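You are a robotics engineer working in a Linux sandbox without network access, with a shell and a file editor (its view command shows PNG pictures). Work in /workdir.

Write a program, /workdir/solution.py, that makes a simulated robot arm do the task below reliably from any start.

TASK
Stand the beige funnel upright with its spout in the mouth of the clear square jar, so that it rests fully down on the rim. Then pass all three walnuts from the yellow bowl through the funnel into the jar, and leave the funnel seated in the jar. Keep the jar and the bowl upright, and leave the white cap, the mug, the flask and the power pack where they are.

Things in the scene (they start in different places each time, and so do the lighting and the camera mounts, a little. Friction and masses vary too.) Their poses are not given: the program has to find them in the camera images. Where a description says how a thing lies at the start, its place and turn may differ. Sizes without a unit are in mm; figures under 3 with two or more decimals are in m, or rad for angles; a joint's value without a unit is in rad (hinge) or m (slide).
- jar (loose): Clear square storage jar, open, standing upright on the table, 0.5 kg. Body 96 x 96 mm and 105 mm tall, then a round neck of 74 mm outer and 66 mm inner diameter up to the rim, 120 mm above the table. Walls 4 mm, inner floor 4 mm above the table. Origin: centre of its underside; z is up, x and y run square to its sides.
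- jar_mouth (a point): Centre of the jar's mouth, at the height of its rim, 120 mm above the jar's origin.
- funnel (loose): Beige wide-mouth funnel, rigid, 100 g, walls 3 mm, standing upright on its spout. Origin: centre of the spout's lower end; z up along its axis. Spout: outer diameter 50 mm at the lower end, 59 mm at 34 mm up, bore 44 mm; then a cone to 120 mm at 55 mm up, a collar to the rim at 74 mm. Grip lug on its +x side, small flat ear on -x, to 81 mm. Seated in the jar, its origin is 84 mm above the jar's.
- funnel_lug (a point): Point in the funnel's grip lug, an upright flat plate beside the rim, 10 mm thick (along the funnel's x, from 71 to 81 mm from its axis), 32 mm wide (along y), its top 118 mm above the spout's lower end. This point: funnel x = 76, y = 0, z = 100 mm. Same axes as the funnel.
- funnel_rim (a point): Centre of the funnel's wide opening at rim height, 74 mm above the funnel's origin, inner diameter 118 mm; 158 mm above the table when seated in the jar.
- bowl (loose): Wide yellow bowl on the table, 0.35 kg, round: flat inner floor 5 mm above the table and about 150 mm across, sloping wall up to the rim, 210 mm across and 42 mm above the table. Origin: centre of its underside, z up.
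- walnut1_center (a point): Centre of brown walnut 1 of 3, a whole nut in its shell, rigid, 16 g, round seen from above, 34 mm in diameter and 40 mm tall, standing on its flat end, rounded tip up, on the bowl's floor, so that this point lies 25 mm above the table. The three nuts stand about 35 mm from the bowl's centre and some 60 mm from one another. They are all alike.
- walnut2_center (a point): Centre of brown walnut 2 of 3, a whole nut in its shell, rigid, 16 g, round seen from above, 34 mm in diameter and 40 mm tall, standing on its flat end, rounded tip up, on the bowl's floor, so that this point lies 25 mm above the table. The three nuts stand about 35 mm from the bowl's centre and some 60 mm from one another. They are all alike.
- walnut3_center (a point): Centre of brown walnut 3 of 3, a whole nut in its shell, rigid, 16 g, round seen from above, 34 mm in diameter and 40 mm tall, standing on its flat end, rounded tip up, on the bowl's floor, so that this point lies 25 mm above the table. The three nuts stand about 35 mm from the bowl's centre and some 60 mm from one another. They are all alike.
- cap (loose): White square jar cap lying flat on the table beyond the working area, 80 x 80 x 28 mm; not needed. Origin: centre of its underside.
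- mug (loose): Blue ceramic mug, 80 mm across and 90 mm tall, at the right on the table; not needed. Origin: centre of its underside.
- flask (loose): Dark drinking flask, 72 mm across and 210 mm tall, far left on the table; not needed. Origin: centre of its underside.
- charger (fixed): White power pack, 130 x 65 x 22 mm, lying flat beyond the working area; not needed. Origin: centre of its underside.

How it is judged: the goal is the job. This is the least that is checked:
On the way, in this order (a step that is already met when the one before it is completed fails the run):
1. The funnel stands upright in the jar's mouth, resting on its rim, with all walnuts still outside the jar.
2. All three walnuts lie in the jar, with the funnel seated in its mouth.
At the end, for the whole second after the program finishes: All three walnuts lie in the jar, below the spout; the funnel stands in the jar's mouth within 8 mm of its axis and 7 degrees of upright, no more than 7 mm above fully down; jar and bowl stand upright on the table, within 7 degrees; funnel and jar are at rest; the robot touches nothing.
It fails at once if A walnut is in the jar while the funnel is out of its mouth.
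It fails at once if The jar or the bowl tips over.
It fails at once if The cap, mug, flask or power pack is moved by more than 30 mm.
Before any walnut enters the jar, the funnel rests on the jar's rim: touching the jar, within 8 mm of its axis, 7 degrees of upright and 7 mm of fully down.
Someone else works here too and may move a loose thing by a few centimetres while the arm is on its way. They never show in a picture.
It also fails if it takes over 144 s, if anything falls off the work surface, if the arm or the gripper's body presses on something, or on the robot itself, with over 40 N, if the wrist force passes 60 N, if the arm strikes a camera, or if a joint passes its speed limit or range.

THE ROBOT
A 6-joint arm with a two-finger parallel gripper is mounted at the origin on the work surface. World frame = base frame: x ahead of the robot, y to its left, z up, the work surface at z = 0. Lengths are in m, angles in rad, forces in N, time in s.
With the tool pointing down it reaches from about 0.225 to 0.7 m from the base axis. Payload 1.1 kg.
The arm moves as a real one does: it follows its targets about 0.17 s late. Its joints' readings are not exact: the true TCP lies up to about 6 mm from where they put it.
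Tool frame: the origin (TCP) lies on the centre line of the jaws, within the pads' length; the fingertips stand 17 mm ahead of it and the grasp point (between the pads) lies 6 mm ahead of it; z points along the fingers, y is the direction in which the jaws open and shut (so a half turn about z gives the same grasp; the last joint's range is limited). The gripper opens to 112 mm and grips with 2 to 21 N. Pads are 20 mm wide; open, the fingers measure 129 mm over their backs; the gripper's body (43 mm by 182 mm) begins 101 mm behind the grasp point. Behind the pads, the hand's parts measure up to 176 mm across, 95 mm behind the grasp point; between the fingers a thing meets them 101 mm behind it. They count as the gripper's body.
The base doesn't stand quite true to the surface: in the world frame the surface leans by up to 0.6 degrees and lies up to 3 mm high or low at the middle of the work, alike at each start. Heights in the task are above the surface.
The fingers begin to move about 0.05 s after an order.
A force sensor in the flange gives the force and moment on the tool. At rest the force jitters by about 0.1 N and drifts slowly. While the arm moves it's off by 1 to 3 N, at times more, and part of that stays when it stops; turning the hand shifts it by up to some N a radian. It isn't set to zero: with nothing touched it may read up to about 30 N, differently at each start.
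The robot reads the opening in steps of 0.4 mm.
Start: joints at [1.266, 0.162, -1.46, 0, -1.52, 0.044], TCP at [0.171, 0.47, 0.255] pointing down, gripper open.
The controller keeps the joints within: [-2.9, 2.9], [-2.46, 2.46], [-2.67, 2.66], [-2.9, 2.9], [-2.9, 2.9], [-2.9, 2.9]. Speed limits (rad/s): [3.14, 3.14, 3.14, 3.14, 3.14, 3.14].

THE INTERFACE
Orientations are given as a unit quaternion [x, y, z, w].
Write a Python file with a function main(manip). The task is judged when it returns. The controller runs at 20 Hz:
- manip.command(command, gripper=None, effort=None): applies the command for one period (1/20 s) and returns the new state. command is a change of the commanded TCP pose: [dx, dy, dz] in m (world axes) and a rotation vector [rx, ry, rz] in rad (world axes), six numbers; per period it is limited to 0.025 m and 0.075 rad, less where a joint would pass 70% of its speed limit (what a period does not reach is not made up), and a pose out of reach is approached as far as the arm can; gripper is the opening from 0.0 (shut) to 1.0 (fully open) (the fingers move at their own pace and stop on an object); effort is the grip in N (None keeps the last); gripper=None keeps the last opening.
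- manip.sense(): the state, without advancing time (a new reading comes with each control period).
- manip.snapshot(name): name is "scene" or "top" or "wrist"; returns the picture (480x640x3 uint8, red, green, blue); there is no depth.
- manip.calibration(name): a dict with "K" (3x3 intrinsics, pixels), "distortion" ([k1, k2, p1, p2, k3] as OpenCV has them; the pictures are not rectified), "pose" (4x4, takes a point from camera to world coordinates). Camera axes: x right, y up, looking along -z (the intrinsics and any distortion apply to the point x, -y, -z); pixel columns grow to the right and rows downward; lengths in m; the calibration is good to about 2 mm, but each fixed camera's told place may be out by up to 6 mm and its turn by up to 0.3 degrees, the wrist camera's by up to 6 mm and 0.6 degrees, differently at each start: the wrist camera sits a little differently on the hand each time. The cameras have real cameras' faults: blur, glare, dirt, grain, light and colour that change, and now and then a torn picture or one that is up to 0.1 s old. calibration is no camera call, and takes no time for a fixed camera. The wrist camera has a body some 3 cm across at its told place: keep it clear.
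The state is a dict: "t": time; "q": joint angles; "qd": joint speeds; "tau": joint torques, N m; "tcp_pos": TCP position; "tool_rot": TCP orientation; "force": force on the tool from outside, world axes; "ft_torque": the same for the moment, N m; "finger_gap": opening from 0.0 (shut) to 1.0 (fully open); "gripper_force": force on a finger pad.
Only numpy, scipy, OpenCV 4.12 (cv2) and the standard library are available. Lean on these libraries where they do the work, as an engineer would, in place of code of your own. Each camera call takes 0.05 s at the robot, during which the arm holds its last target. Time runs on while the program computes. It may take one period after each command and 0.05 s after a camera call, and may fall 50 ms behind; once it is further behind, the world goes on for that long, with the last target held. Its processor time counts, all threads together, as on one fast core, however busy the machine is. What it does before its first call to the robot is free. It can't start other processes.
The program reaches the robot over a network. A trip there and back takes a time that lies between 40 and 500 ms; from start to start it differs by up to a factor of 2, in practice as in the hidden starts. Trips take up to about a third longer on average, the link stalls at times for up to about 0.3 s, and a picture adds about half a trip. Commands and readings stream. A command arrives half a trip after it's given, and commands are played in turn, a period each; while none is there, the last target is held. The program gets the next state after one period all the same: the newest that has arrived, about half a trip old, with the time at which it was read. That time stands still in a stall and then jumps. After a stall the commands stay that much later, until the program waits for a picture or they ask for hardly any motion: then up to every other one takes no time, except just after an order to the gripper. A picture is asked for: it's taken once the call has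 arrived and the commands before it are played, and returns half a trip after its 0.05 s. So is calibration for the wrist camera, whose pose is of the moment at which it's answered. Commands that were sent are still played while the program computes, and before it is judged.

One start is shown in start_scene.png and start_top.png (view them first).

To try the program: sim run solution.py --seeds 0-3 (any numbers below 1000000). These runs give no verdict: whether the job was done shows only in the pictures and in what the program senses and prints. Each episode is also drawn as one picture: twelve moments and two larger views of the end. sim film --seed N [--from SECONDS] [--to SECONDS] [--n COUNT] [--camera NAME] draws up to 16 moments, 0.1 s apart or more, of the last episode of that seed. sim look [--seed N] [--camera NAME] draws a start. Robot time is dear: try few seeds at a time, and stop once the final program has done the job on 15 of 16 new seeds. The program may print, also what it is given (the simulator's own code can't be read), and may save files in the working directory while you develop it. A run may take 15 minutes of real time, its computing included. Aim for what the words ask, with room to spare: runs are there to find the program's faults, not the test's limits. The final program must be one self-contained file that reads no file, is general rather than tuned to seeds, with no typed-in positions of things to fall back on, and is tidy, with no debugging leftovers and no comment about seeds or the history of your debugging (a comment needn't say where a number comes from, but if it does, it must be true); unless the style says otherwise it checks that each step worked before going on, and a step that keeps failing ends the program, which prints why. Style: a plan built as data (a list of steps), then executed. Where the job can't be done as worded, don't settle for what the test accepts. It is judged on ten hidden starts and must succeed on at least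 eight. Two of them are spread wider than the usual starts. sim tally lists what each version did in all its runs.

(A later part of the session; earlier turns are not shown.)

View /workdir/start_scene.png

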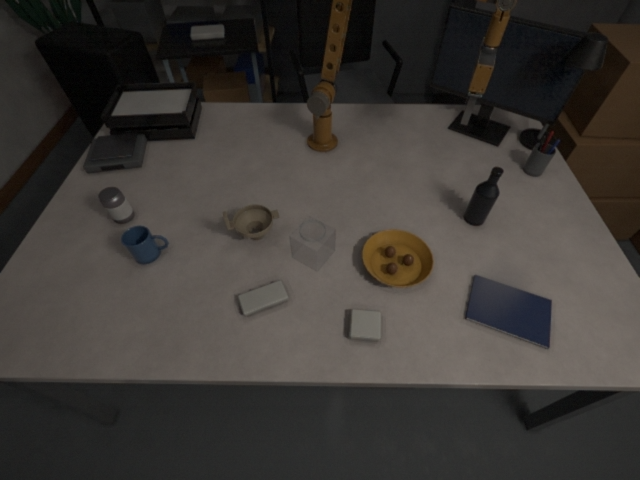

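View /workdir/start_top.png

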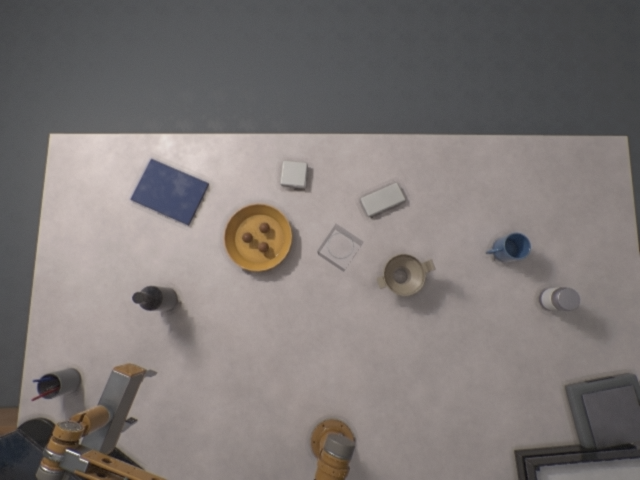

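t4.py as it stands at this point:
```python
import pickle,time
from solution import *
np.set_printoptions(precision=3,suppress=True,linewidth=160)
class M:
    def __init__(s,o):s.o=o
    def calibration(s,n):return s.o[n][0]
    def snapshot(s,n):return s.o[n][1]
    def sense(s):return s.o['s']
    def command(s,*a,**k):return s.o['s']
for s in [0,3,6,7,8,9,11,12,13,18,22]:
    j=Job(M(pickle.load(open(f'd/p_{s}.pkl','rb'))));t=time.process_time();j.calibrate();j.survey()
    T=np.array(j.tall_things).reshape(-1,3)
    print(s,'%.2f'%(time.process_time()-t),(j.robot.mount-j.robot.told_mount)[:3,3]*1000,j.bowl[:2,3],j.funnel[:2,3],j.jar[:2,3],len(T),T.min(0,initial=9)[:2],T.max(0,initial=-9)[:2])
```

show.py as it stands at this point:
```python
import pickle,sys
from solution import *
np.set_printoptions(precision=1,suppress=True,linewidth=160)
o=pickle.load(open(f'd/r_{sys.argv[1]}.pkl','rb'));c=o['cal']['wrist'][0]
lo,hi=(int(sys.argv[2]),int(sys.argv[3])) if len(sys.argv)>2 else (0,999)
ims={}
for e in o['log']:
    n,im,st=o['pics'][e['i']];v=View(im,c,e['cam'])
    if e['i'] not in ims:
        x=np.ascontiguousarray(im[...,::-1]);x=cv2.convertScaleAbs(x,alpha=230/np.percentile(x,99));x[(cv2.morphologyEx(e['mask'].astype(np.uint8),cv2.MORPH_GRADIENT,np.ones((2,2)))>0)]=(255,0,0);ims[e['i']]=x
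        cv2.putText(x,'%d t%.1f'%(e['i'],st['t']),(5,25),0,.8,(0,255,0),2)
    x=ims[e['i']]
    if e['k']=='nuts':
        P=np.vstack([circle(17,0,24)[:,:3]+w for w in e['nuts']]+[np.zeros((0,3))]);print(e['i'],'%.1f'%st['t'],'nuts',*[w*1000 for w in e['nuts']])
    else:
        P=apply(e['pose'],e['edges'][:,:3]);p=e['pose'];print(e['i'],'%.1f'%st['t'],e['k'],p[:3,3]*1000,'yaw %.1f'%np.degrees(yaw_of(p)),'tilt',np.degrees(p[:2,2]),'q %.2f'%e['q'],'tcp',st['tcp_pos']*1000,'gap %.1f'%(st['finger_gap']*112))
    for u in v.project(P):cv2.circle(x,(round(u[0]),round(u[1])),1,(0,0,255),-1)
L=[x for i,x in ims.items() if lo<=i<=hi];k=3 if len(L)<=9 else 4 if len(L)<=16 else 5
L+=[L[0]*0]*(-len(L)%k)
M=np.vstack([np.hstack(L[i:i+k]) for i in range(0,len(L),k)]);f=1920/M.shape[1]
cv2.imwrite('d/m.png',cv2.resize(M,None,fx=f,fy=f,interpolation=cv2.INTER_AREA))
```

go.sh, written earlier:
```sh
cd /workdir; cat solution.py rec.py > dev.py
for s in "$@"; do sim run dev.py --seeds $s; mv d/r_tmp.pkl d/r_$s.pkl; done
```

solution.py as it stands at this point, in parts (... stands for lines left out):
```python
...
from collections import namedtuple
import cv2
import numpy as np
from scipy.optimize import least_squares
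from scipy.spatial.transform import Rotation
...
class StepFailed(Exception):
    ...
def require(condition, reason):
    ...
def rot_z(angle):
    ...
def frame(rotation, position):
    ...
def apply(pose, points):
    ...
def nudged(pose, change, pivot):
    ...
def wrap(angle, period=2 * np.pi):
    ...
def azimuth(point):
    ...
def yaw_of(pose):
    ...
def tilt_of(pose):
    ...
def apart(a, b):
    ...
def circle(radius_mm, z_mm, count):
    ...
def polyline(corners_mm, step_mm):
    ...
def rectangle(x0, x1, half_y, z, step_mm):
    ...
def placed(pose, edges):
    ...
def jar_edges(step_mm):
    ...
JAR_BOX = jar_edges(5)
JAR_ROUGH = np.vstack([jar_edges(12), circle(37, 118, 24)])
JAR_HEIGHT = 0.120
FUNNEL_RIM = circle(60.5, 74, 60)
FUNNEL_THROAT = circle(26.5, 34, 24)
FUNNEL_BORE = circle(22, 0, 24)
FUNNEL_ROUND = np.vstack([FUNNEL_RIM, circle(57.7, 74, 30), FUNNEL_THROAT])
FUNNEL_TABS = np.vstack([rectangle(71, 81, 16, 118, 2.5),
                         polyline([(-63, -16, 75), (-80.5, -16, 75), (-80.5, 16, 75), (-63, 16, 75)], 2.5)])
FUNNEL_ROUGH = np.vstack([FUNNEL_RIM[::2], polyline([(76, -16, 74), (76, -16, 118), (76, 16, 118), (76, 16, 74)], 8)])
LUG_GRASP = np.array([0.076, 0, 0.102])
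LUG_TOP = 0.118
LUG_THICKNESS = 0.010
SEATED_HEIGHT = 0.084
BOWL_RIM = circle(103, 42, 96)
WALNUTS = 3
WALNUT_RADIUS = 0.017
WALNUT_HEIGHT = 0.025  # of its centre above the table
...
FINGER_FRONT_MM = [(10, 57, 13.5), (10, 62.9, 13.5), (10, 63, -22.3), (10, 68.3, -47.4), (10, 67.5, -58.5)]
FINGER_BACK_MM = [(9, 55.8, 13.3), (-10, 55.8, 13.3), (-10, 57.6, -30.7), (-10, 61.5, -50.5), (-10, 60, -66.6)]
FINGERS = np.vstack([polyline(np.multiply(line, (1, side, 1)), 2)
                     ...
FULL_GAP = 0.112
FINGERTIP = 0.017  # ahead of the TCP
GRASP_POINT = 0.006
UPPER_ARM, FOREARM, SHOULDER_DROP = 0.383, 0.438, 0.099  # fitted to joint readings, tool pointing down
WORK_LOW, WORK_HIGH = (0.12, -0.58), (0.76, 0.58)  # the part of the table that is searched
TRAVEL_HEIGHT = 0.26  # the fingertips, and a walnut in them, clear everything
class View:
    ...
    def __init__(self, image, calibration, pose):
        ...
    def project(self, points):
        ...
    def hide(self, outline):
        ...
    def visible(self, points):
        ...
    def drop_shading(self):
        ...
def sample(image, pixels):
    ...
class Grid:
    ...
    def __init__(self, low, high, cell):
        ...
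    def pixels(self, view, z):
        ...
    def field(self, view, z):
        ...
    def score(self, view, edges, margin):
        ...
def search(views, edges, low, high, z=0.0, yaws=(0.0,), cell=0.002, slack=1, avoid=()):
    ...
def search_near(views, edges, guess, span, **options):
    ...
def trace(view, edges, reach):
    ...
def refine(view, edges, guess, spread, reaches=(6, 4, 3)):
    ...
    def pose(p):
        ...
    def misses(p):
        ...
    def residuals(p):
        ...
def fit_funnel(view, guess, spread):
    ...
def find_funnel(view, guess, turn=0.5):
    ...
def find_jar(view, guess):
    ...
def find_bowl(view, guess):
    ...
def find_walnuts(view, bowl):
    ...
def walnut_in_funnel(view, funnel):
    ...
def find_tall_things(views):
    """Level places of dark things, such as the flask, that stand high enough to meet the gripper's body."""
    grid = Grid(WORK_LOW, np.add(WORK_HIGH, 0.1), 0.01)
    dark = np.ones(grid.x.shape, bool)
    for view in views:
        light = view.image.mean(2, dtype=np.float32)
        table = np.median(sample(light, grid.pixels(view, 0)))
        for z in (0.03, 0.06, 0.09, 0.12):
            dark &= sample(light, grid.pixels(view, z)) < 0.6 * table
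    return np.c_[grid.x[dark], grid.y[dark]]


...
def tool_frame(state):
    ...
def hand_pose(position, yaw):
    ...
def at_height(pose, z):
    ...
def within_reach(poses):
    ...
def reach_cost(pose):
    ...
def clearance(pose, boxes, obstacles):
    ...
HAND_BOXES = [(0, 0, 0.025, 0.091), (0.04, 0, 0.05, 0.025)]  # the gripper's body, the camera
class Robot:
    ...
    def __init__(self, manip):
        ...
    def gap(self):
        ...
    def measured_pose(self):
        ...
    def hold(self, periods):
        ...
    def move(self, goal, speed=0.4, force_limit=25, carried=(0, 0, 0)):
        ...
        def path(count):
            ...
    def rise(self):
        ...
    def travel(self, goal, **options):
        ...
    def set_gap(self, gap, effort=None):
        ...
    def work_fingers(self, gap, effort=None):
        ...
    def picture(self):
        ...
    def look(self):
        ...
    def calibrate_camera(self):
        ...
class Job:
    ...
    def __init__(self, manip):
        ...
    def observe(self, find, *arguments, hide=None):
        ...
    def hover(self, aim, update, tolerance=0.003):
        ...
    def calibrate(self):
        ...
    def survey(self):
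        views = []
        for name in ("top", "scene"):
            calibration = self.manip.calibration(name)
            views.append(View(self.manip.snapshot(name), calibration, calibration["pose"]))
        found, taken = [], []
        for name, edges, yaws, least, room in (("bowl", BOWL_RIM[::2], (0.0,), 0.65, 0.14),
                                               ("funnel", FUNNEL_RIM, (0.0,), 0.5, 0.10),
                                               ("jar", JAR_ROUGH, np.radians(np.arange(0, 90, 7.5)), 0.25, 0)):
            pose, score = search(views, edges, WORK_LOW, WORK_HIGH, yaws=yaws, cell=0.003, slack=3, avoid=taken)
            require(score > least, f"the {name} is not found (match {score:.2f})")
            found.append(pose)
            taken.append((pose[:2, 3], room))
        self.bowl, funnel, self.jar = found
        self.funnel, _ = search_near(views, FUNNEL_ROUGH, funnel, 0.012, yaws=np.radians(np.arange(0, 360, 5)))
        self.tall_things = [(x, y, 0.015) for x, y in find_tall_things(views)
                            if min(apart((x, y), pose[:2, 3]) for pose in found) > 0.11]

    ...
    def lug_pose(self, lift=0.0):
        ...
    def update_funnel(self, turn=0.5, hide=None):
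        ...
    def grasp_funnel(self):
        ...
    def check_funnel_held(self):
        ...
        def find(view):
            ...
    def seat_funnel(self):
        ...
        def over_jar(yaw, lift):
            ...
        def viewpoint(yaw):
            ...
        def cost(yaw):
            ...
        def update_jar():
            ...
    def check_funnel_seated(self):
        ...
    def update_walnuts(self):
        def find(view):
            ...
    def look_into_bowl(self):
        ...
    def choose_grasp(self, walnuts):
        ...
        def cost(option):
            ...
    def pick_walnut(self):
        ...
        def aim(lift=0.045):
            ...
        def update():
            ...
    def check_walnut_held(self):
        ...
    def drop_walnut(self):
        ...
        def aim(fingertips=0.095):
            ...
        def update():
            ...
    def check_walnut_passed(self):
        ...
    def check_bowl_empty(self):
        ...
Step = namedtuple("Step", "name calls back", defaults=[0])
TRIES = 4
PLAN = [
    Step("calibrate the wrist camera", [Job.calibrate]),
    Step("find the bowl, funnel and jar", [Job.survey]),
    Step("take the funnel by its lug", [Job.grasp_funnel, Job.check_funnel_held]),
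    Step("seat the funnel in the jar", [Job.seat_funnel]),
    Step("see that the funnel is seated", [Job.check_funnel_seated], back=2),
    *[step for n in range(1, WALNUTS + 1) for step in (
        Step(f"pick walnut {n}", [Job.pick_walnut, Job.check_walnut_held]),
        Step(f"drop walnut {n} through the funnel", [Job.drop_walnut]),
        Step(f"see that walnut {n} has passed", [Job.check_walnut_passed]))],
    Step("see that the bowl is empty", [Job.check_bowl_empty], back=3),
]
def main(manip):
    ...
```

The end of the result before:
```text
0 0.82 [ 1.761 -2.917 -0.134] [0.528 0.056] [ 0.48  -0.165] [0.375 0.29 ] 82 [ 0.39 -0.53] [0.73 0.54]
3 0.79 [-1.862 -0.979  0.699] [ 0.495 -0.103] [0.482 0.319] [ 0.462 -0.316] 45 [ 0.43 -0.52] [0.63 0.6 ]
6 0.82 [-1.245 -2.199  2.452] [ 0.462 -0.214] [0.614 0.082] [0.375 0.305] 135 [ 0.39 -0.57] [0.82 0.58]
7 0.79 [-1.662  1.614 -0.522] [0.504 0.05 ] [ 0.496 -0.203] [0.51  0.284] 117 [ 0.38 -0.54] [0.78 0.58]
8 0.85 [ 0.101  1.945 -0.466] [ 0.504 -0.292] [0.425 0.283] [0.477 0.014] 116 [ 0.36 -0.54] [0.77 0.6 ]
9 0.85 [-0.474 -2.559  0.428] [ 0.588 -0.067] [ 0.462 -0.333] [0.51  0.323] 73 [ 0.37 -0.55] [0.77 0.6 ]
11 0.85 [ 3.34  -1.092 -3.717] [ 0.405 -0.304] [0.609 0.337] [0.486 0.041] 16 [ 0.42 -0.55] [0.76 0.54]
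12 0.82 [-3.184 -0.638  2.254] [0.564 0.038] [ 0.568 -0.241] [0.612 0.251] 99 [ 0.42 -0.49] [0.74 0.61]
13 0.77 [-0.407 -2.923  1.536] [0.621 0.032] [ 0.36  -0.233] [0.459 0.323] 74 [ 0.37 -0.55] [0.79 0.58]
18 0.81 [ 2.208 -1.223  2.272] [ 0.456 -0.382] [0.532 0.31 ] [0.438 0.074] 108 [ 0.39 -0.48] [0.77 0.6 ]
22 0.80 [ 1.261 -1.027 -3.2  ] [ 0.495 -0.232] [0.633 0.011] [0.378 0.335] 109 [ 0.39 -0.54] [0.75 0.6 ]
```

```bash
cd /workdir; sed -i 's/for z in (0.03, 0.06, 0.09, 0.12):/for z in (0.02, 0.07, 0.12, 0.17):/; s/(x, y, 0.015) for x, y in find_tall/(x, y, 0.025) for x, y in find_tall/' solution.py; OMP_NUM_THREADS=1 python3 t4.py | cut -d']' -f5-; bash go.sh 8; python3 show.py 8
```

View /workdir/d/m.png

```text
 23 [0.39 0.48] [0.72 0.52]
 14 [0.44 0.54] [0.48 0.59]
 33 [ 0.4  -0.54] [0.8  0.56]
 17 [0.39 0.5 ] [0.43 0.56]
 18 [0.37 0.54] [0.42 0.59]
 16 [0.38 0.48] [0.76 0.56]
 2 [0.44 0.52] [0.45 0.52]
 18 [0.42 0.54] [0.47 0.59]
 6 [0.39 0.52] [0.41 0.55]
 16 [0.4  0.54] [0.44 0.59]
 16 [0.4  0.49] [0.44 0.54]
seed 8: ran (76.45 s, 0.56 s of it while the program computed)
  peaks (forces smoothed over 0.04 s; joint_speed as a share of its limit): {'wrist_N': 2.27, 'joint_speed': 0.39}; upsets: ['funnel was moved 16 mm at 8.1 s']
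  printed:
      1.6 s  done: calibrate the wrist camera
      3.6 s  done: find the bowl, funnel and jar
     15.7 s  done: take the funnel by its lug
     24.1 s  done: seat the funnel in the jar
     25.5 s  done: see that the funnel is seated
     32.5 s  done: pick walnut 1
     39.8 s  done: drop walnut 1 through the funnel
     41.0 s  done: see that walnut 1 has passed
     47.8 s  done: pick walnut 2
     55.1 s  done: drop walnut 2 through the funnel
     56.3 s  done: see that walnut 2 has passed
     63.0 s  done: pick walnut 3
     70.5 s  done: drop walnut 3 through the funnel
     71.6 s  done: see that walnut 3 has passed
     74.1 s  done: see that the bowl is empty
    The funnel is seated and all walnuts have passed through it.
seed 8 drawn, picture: /workdir/pics/film_15_8.png
1 run
0 1.6 calibrate_camera [-0.3 -1.8  0.4] yaw 0.3 tilt [-0.1  0.2] q 0.89 tcp [170.8 468.5 252.5] gap 112.1
3 7.0 fit_funnel [417.4 281.8  -6.6] yaw 45.3 tilt [ 0.1 -0.1] q 0.66 tcp [473.9 342.6 263. ] gap 50.0
4 8.9 fit_funnel [426.2 294.8  -6.5] yaw 45.7 tilt [0.6 0.4] q 0.64 tcp [471.  335.6 140.6] gap 50.0
5 10.4 fit_funnel [426.3 294.2  -5.9] yaw 45.6 tilt [0.2 0.8] q 0.64 tcp [479.3 351.3 139.4] gap 50.0
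6 12.5 fit_funnel [426.1 294.5  -6.4] yaw 46.2 tilt [0.5 0.7] q 0.53 tcp [480.9 348.5 101.2] gap 50.0
7 15.7 fit_funnel [424.8 294.2 151.2] yaw 47.3 tilt [0.9 0.7] q 0.61 tcp [480.7 348.7 259.5] gap 9.8
8 18.5 find_jar [467.7  13.1  -4.2] yaw 31.0 tilt [ 0.1 -0. ] q 0.81 tcp [420.8 -21.5 260.3] gap 9.8
9 21.0 find_jar [468.5  12.3  -2.5] yaw 31.5 tilt [0.2 0. ] q 0.90 tcp [523.3  67.  234.3] gap 9.8
10 25.5 fit_funnel [469.3  11.   77.6] yaw 46.2 tilt [-0.2  2.1] q 0.72 tcp [524.2  66.2 279.8] gap 40.1
11 28.2 find_bowl [ 492.8 -291.6   -1.1] yaw -0.0 tilt [0. 0.] q 0.99 tcp [ 504.  -291.   260.1] gap 53.9
11 28.2 nuts [ 454.8 -288.6   23.9] [ 507.8 -320.6   23.9] [ 510.8 -263.6   23.9]
12 30.6 nuts [ 455.8 -286.6   23.9] [ 508.8 -318.6   23.9]
13 35.6 fit_funnel [468.7   9.1  74.7] yaw 46.0 tilt [0.  2.5] q 0.64 tcp [468.8  12.2 259.6] gap 33.4
14 37.4 fit_funnel [469.6  12.6  78.3] yaw 45.0 tilt [-1.1  0.9] q 0.58 tcp [468.9  10.6 186.9] gap 33.4
15 41.0 fit_funnel [469.2  11.2  78.6] yaw 44.5 tilt [-1.3  1.3] q 0.56 tcp [468.8  13.3 259.4] gap 45.6
16 43.3 find_bowl [ 492.6 -291.3   -1.2] yaw -0.0 tilt [0. 0.] q 0.97 tcp [ 492.8 -291.1  260.6] gap 53.9
16 43.3 nuts [ 507.6 -320.3   23.8] [ 511.6 -263.3   23.8]
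17 45.7 nuts [ 509.6 -319.3   23.8] [ 512.6 -263.3   23.8]
18 51.0 fit_funnel [469.1  10.8  77.5] yaw 44.9 tilt [-0.5  2.4] q 0.71 tcp [468.1  12.  259.5] gap 33.4
19 52.7 fit_funnel [468.7  11.3  76.9] yaw 46.7 tilt [0.3 2.3] q 0.56 tcp [468.9  12.1 189.6] gap 33.4
20 56.3 fit_funnel [469.5  10.7  79. ] yaw 46.0 tilt [0.1 1.9] q 0.61 tcp [468.8  12.8 259.5] gap 45.6
21 58.7 find_bowl [ 492.6 -291.    -1.3] yaw -0.0 tilt [0. 0.] q 0.99 tcp [ 492.7 -290.3  260.5] gap 53.9
21 58.7 nuts [ 507.6 -321.    23.7]
22 60.9 nuts [ 507.6 -321.    23.7]
23 66.4 fit_funnel [468.6   9.7  76. ] yaw 45.9 tilt [0.2 2.3] q 0.62 tcp [468.6  11.2 258.9] gap 33.4
24 68.1 fit_funnel [472.   10.9  80.3] yaw 45.0 tilt [-1.7  0.9] q 0.59 tcp [468.8  11.3 188.2] gap 33.4
25 71.6 fit_funnel [468.4   9.5  76.2] yaw 46.1 tilt [0.4 2.7] q 0.61 tcp [470.7  11.2 259.1] gap 45.6
26 74.1 find_bowl [ 492.5 -291.1   -1.3] yaw -0.0 tilt [0. 0.] q 0.99 tcp [ 492.7 -290.2  260.8] gap 53.9
26 74.1 nuts
```

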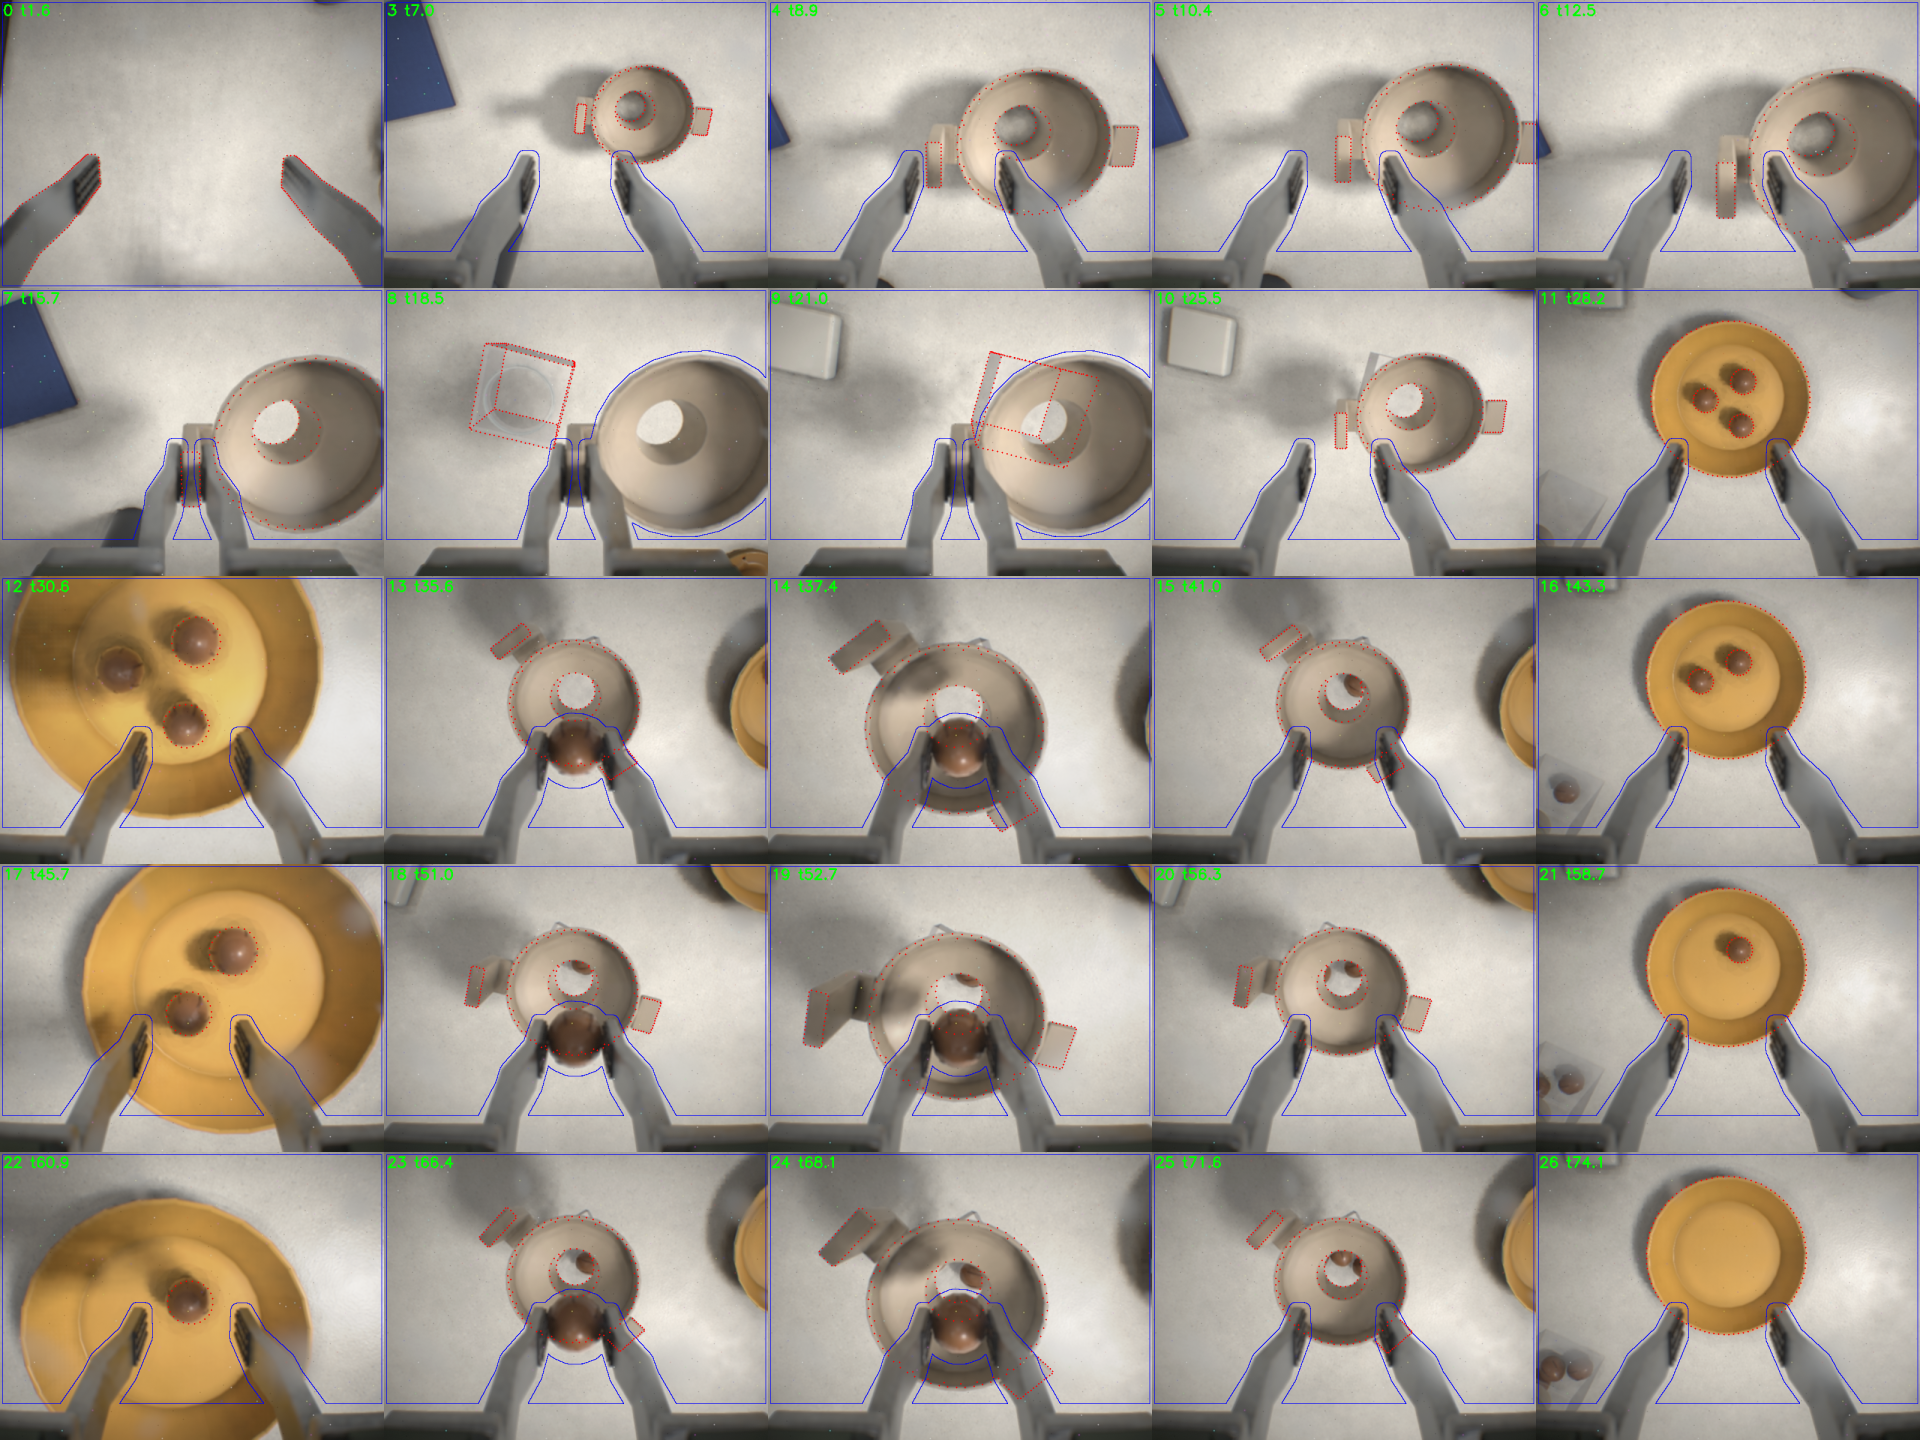

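View /workdir/pics/film_15_8.png

```bash
cd /workdir; cat > t5.py <<'E'
import pickle,sys
from solution import *
np.set_printoptions(precision=2,suppress=True,linewidth=160)
o=pickle.load(open('d/r_8.pkl','rb'));c=o['cal']['wrist'][0]
for x in o['states']:
    if 7.5<x['t']<8.3 or 21<x['t']<23.8: print('%.2f'%x['t'],x['tcp_pos']*1000,x['force'],x['ft_torque']*10,'%.1f'%(x['finger_gap']*112))
out=[]
for i in (12,17,22):
    im=cv2.GaussianBlur(o['pics'][i][1].astype(np.float32),(0,0),1);r,g,b=cv2.split(im)
    h=(g-b)/np.maximum(r-b,4);L=np.log(im+12)
    out.append(np.hstack([o['pics'][i][1][...,::-1]]+[cv2.cvtColor(np.clip(a*255,0,255).astype(np.uint8),cv2.COLOR_GRAY2BGR) for a in (h,(2*L[...,1]-L[...,0]-L[...,2])*.7+.3)]))
cv2.imwrite('d/m.png',np.vstack(out))
E
python3 t5.py
```

View /workdir/d/m.png

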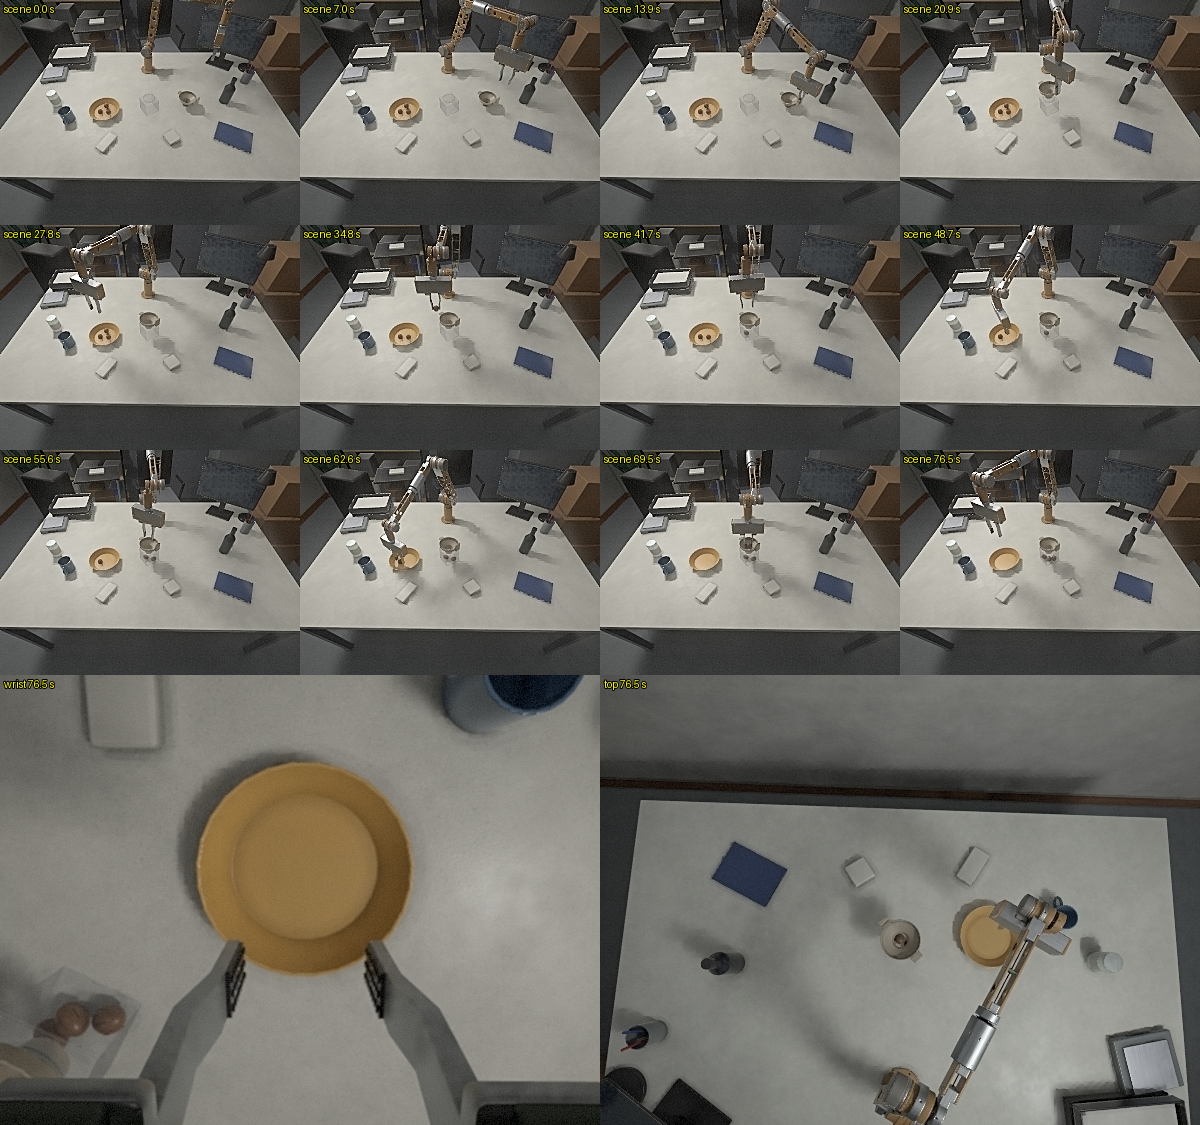

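```text
7.53 [473.96 342.57 262.98] [-0.49 10.76  3.98] [ 0.5   0.49 -0.27] 50.0
7.57 [473.96 342.57 262.98] [-0.25 11.2   3.74] [ 0.73  0.36 -0.51] 50.0
7.62 [473.96 342.58 262.98] [-0.24 10.69  4.03] [ 0.65  0.43 -0.56] 50.0
7.67 [473.96 342.57 262.97] [-0.03 10.69  3.6 ] [ 0.55  0.2  -0.49] 50.0
7.72 [473.96 342.58 262.98] [-0.15 11.27  3.95] [ 0.72  0.4  -0.51] 50.0
7.77 [474.11 342.62 262.58] [-0.43 11.6   4.99] [ 0.66  0.26 -0.36] 50.0
7.82 [474.2  342.62 258.98] [ 0.46 11.2   6.39] [ 0.8   0.37 -0.69] 50.0
7.88 [474.21 342.68 250.29] [ 0.26 11.    4.45] [ 0.55  0.24 -0.5 ] 50.0
7.92 [474.2  342.62 240.49] [-0.08 10.3   4.61] [ 0.87  0.27 -0.34] 50.0
7.97 [474.19 342.47 228.94] [-0.43 11.39  5.23] [ 0.85  0.23 -0.45] 50.0
8.03 [474.15 342.21 216.45] [ 0.18 11.45  3.89] [ 0.59  0.17 -0.47] 50.0
8.07 [473.88 341.7  203.21] [ 0.39 11.92  3.61] [ 0.81  0.13 -0.3 ] 50.0
8.12 [473.35 340.95 189.47] [-0.52 11.8   3.49] [ 0.74  0.02 -0.35] 50.0
21.06 [523.25  66.95 234.29] [-0.38 11.86  2.82] [ 1.4  -0.35 -0.31] 9.8
21.10 [523.25  66.95 234.28] [-0.68 11.6   3.  ] [ 1.37 -0.38 -0.38] 9.8
21.15 [523.25  66.94 234.18] [-0.5  11.31  2.72] [ 1.41 -0.28 -0.28] 9.8
21.20 [523.27  66.95 234.15] [-0.15 11.47  2.56] [ 1.31 -0.6  -0.32] 9.8
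21.27 [523.27  66.94 234.11] [-0.19 10.72  2.34] [ 1.32 -0.51 -0.22] 9.8
21.32 [523.26  66.95 234.11] [-0.3  11.    2.48] [ 1.39 -0.38 -0.34] 9.8
21.35 [523.27  66.94 234.11] [-0.05 11.19  2.36] [ 1.2  -0.39 -0.44] 9.8
21.35 [523.27  66.94 234.11] [-0.05 11.19  2.36] [ 1.2  -0.39 -0.44] 9.8
21.40 [523.26  66.95 234.1 ] [-0.05 11.09  2.68] [ 1.42 -0.42 -0.13] 9.8
21.45 [523.27  66.95 234.1 ] [-0.07 11.24  2.49] [ 1.34 -0.38 -0.26] 9.8
21.56 [523.27  66.94 234.1 ] [ 0.04 11.13  2.63] [ 1.25 -0.42 -0.33] 9.8
21.61 [523.29  66.95 234.06] [-0.22 10.94  2.44] [ 1.28 -0.36 -0.24] 9.8
21.66 [523.29  66.95 233.85] [-0.77 11.46  2.37] [ 1.17 -0.52 -0.28] 9.8
21.71 [523.27  66.94 233.52] [-0.71 11.12  2.8 ] [ 1.42 -0.39 -0.23] 9.8
21.76 [523.29  66.94 233.06] [ 0.02 11.4   3.06] [ 1.23 -0.48 -0.45] 9.8
21.80 [523.31  66.96 232.51] [ 0.31 11.26  3.18] [ 1.31 -0.29 -0.51] 9.8
21.83 [523.33  66.96 231.95] [-0.11 11.74  2.59] [ 1.38 -0.59 -0.32] 9.8
21.88 [523.34  66.96 230.88] [-0.   10.87  3.47] [ 1.41 -0.32 -0.43] 9.8
21.93 [523.34  66.96 229.68] [-0.35 10.84  3.01] [ 1.2  -0.37 -0.24] 9.8
21.95 [523.36  66.95 229.25] [-0.26 10.69  3.25] [ 1.3  -0.22 -0.18] 9.8
22.00 [523.41  66.9  227.78] [ 0.85 12.02  3.05] [ 1.47 -0.4  -0.41] 9.8
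22.05 [523.45  66.85 226.07] [ 0.63 10.9   2.78] [ 1.29 -0.34 -0.33] 9.8
22.17 [523.54  66.75 221.33] [ 0.04 10.75  3.23] [ 1.49 -0.45 -0.21] 9.8
22.22 [523.59  66.7  219.07] [-0.31 11.18  2.65] [ 1.22 -0.45 -0.22] 9.8
22.24 [523.61  66.68 217.92] [-0.02 11.36  3.52] [ 1.42 -0.41 -0.3 ] 9.8
22.24 [523.61  66.68 217.92] [-0.02 11.36  3.52] [ 1.42 -0.41 -0.3 ] 9.8
22.27 [523.64  66.66 216.35] [ 0.51 11.58  2.72] [ 1.37 -0.42 -0.22] 9.8
22.32 [523.69  66.61 213.95] [ 0.99 11.82  2.47] [ 1.36 -0.54 -0.46] 9.8
22.38 [523.74  66.57 211.53] [ 0.91 10.77  1.86] [ 1.09 -0.5  -0.47] 9.8
22.43 [523.8   66.53 208.72] [ 0.59 12.28  2.68] [ 1.28 -0.58 -0.41] 9.8
22.48 [523.85  66.49 206.34] [ 0.43 11.18  2.25] [ 1.26 -0.43 -0.34] 9.8
22.53 [523.9   66.45 204.03] [-0.   12.23  2.47] [ 1.36 -0.48 -0.45] 9.8
22.65 [524.01  66.37 199.04] [ 0.12 10.81  2.66] [ 1.46 -0.44 -0.29] 9.8
22.70 [524.05  66.34 197.12] [ 0.23 11.87  2.19] [ 1.27 -0.36 -0.43] 9.8
22.75 [524.08  66.31 195.4 ] [ 0.01 10.87  2.99] [ 1.22 -0.63 -0.29] 9.8
22.80 [524.11  66.28 193.88] [ 0.13 10.57  3.34] [ 1.59 -0.36 -0.33] 9.8
22.87 [524.14  66.26 192.21] [-0.06 10.87  2.67] [ 1.37 -0.39 -0.25] 9.8
22.92 [524.16  66.24 191.28] [-0.09 11.01  3.06] [ 1.48 -0.27 -0.39] 9.8
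22.97 [524.18  66.24 190.63] [-0.45 11.31  3.41] [ 1.48 -0.4  -0.37] 9.8
22.98 [524.19  66.23 190.49] [ 0.19 11.59  3.14] [ 1.4  -0.15 -0.22] 9.8
22.98 [524.19  66.23 190.49] [ 0.19 11.59  3.14] [ 1.4  -0.15 -0.22] 9.8
23.03 [524.22  66.23 190.17] [-0.3  11.39  3.11] [ 1.45 -0.2  -0.31] 9.8
23.08 [524.25  66.23 190.01] [-0.37 11.77  3.46] [ 1.33 -0.39 -0.35] 9.8
23.13 [524.27  66.23 189.93] [ 0.33 11.89  3.5 ] [ 1.48 -0.4  -0.37] 9.8
23.22 [524.28  66.23 189.86] [ 0.07 12.27  3.67] [ 1.39 -0.39 -0.43] 9.8
23.27 [524.19  66.08 190.09] [ 0.2  11.54  4.51] [ 0.82  0.26 -0.36] 12.2
23.30 [524.07  65.98 190.07] [-0.23 11.52  4.14] [ 0.68  0.17 -0.44] 15.3
23.35 [523.88  65.96 189.95] [-0.06 12.1   3.08] [ 0.78  0.19 -0.26] 21.2
23.40 [523.83  65.94 190.08] [-0.03 12.05  3.95] [ 0.78  0.18 -0.37] 27.9
23.43 [523.74  65.94 189.9 ] [-0.29 11.44  3.36] [ 0.77  0.19 -0.41] 32.3
23.48 [523.72  65.92 190.11] [ 0.26 11.07  4.18] [ 0.77  0.11 -0.24] 37.4
23.53 [523.67  65.93 189.92] [-0.35 10.95  3.05] [ 0.71  0.11 -0.12] 38.9
23.63 [523.63  65.91 189.94] [-0.44 10.51  2.92] [ 0.69  0.03 -0.31] 39.7
23.68 [523.64  65.91 190.09] [-0.35 10.95  3.81] [ 0.56  0.16 -0.23] 40.1
23.76 [523.59  65.9  189.98] [-0.38 11.38  3.65] [ 0.72  0.11 -0.24] 40.1
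```

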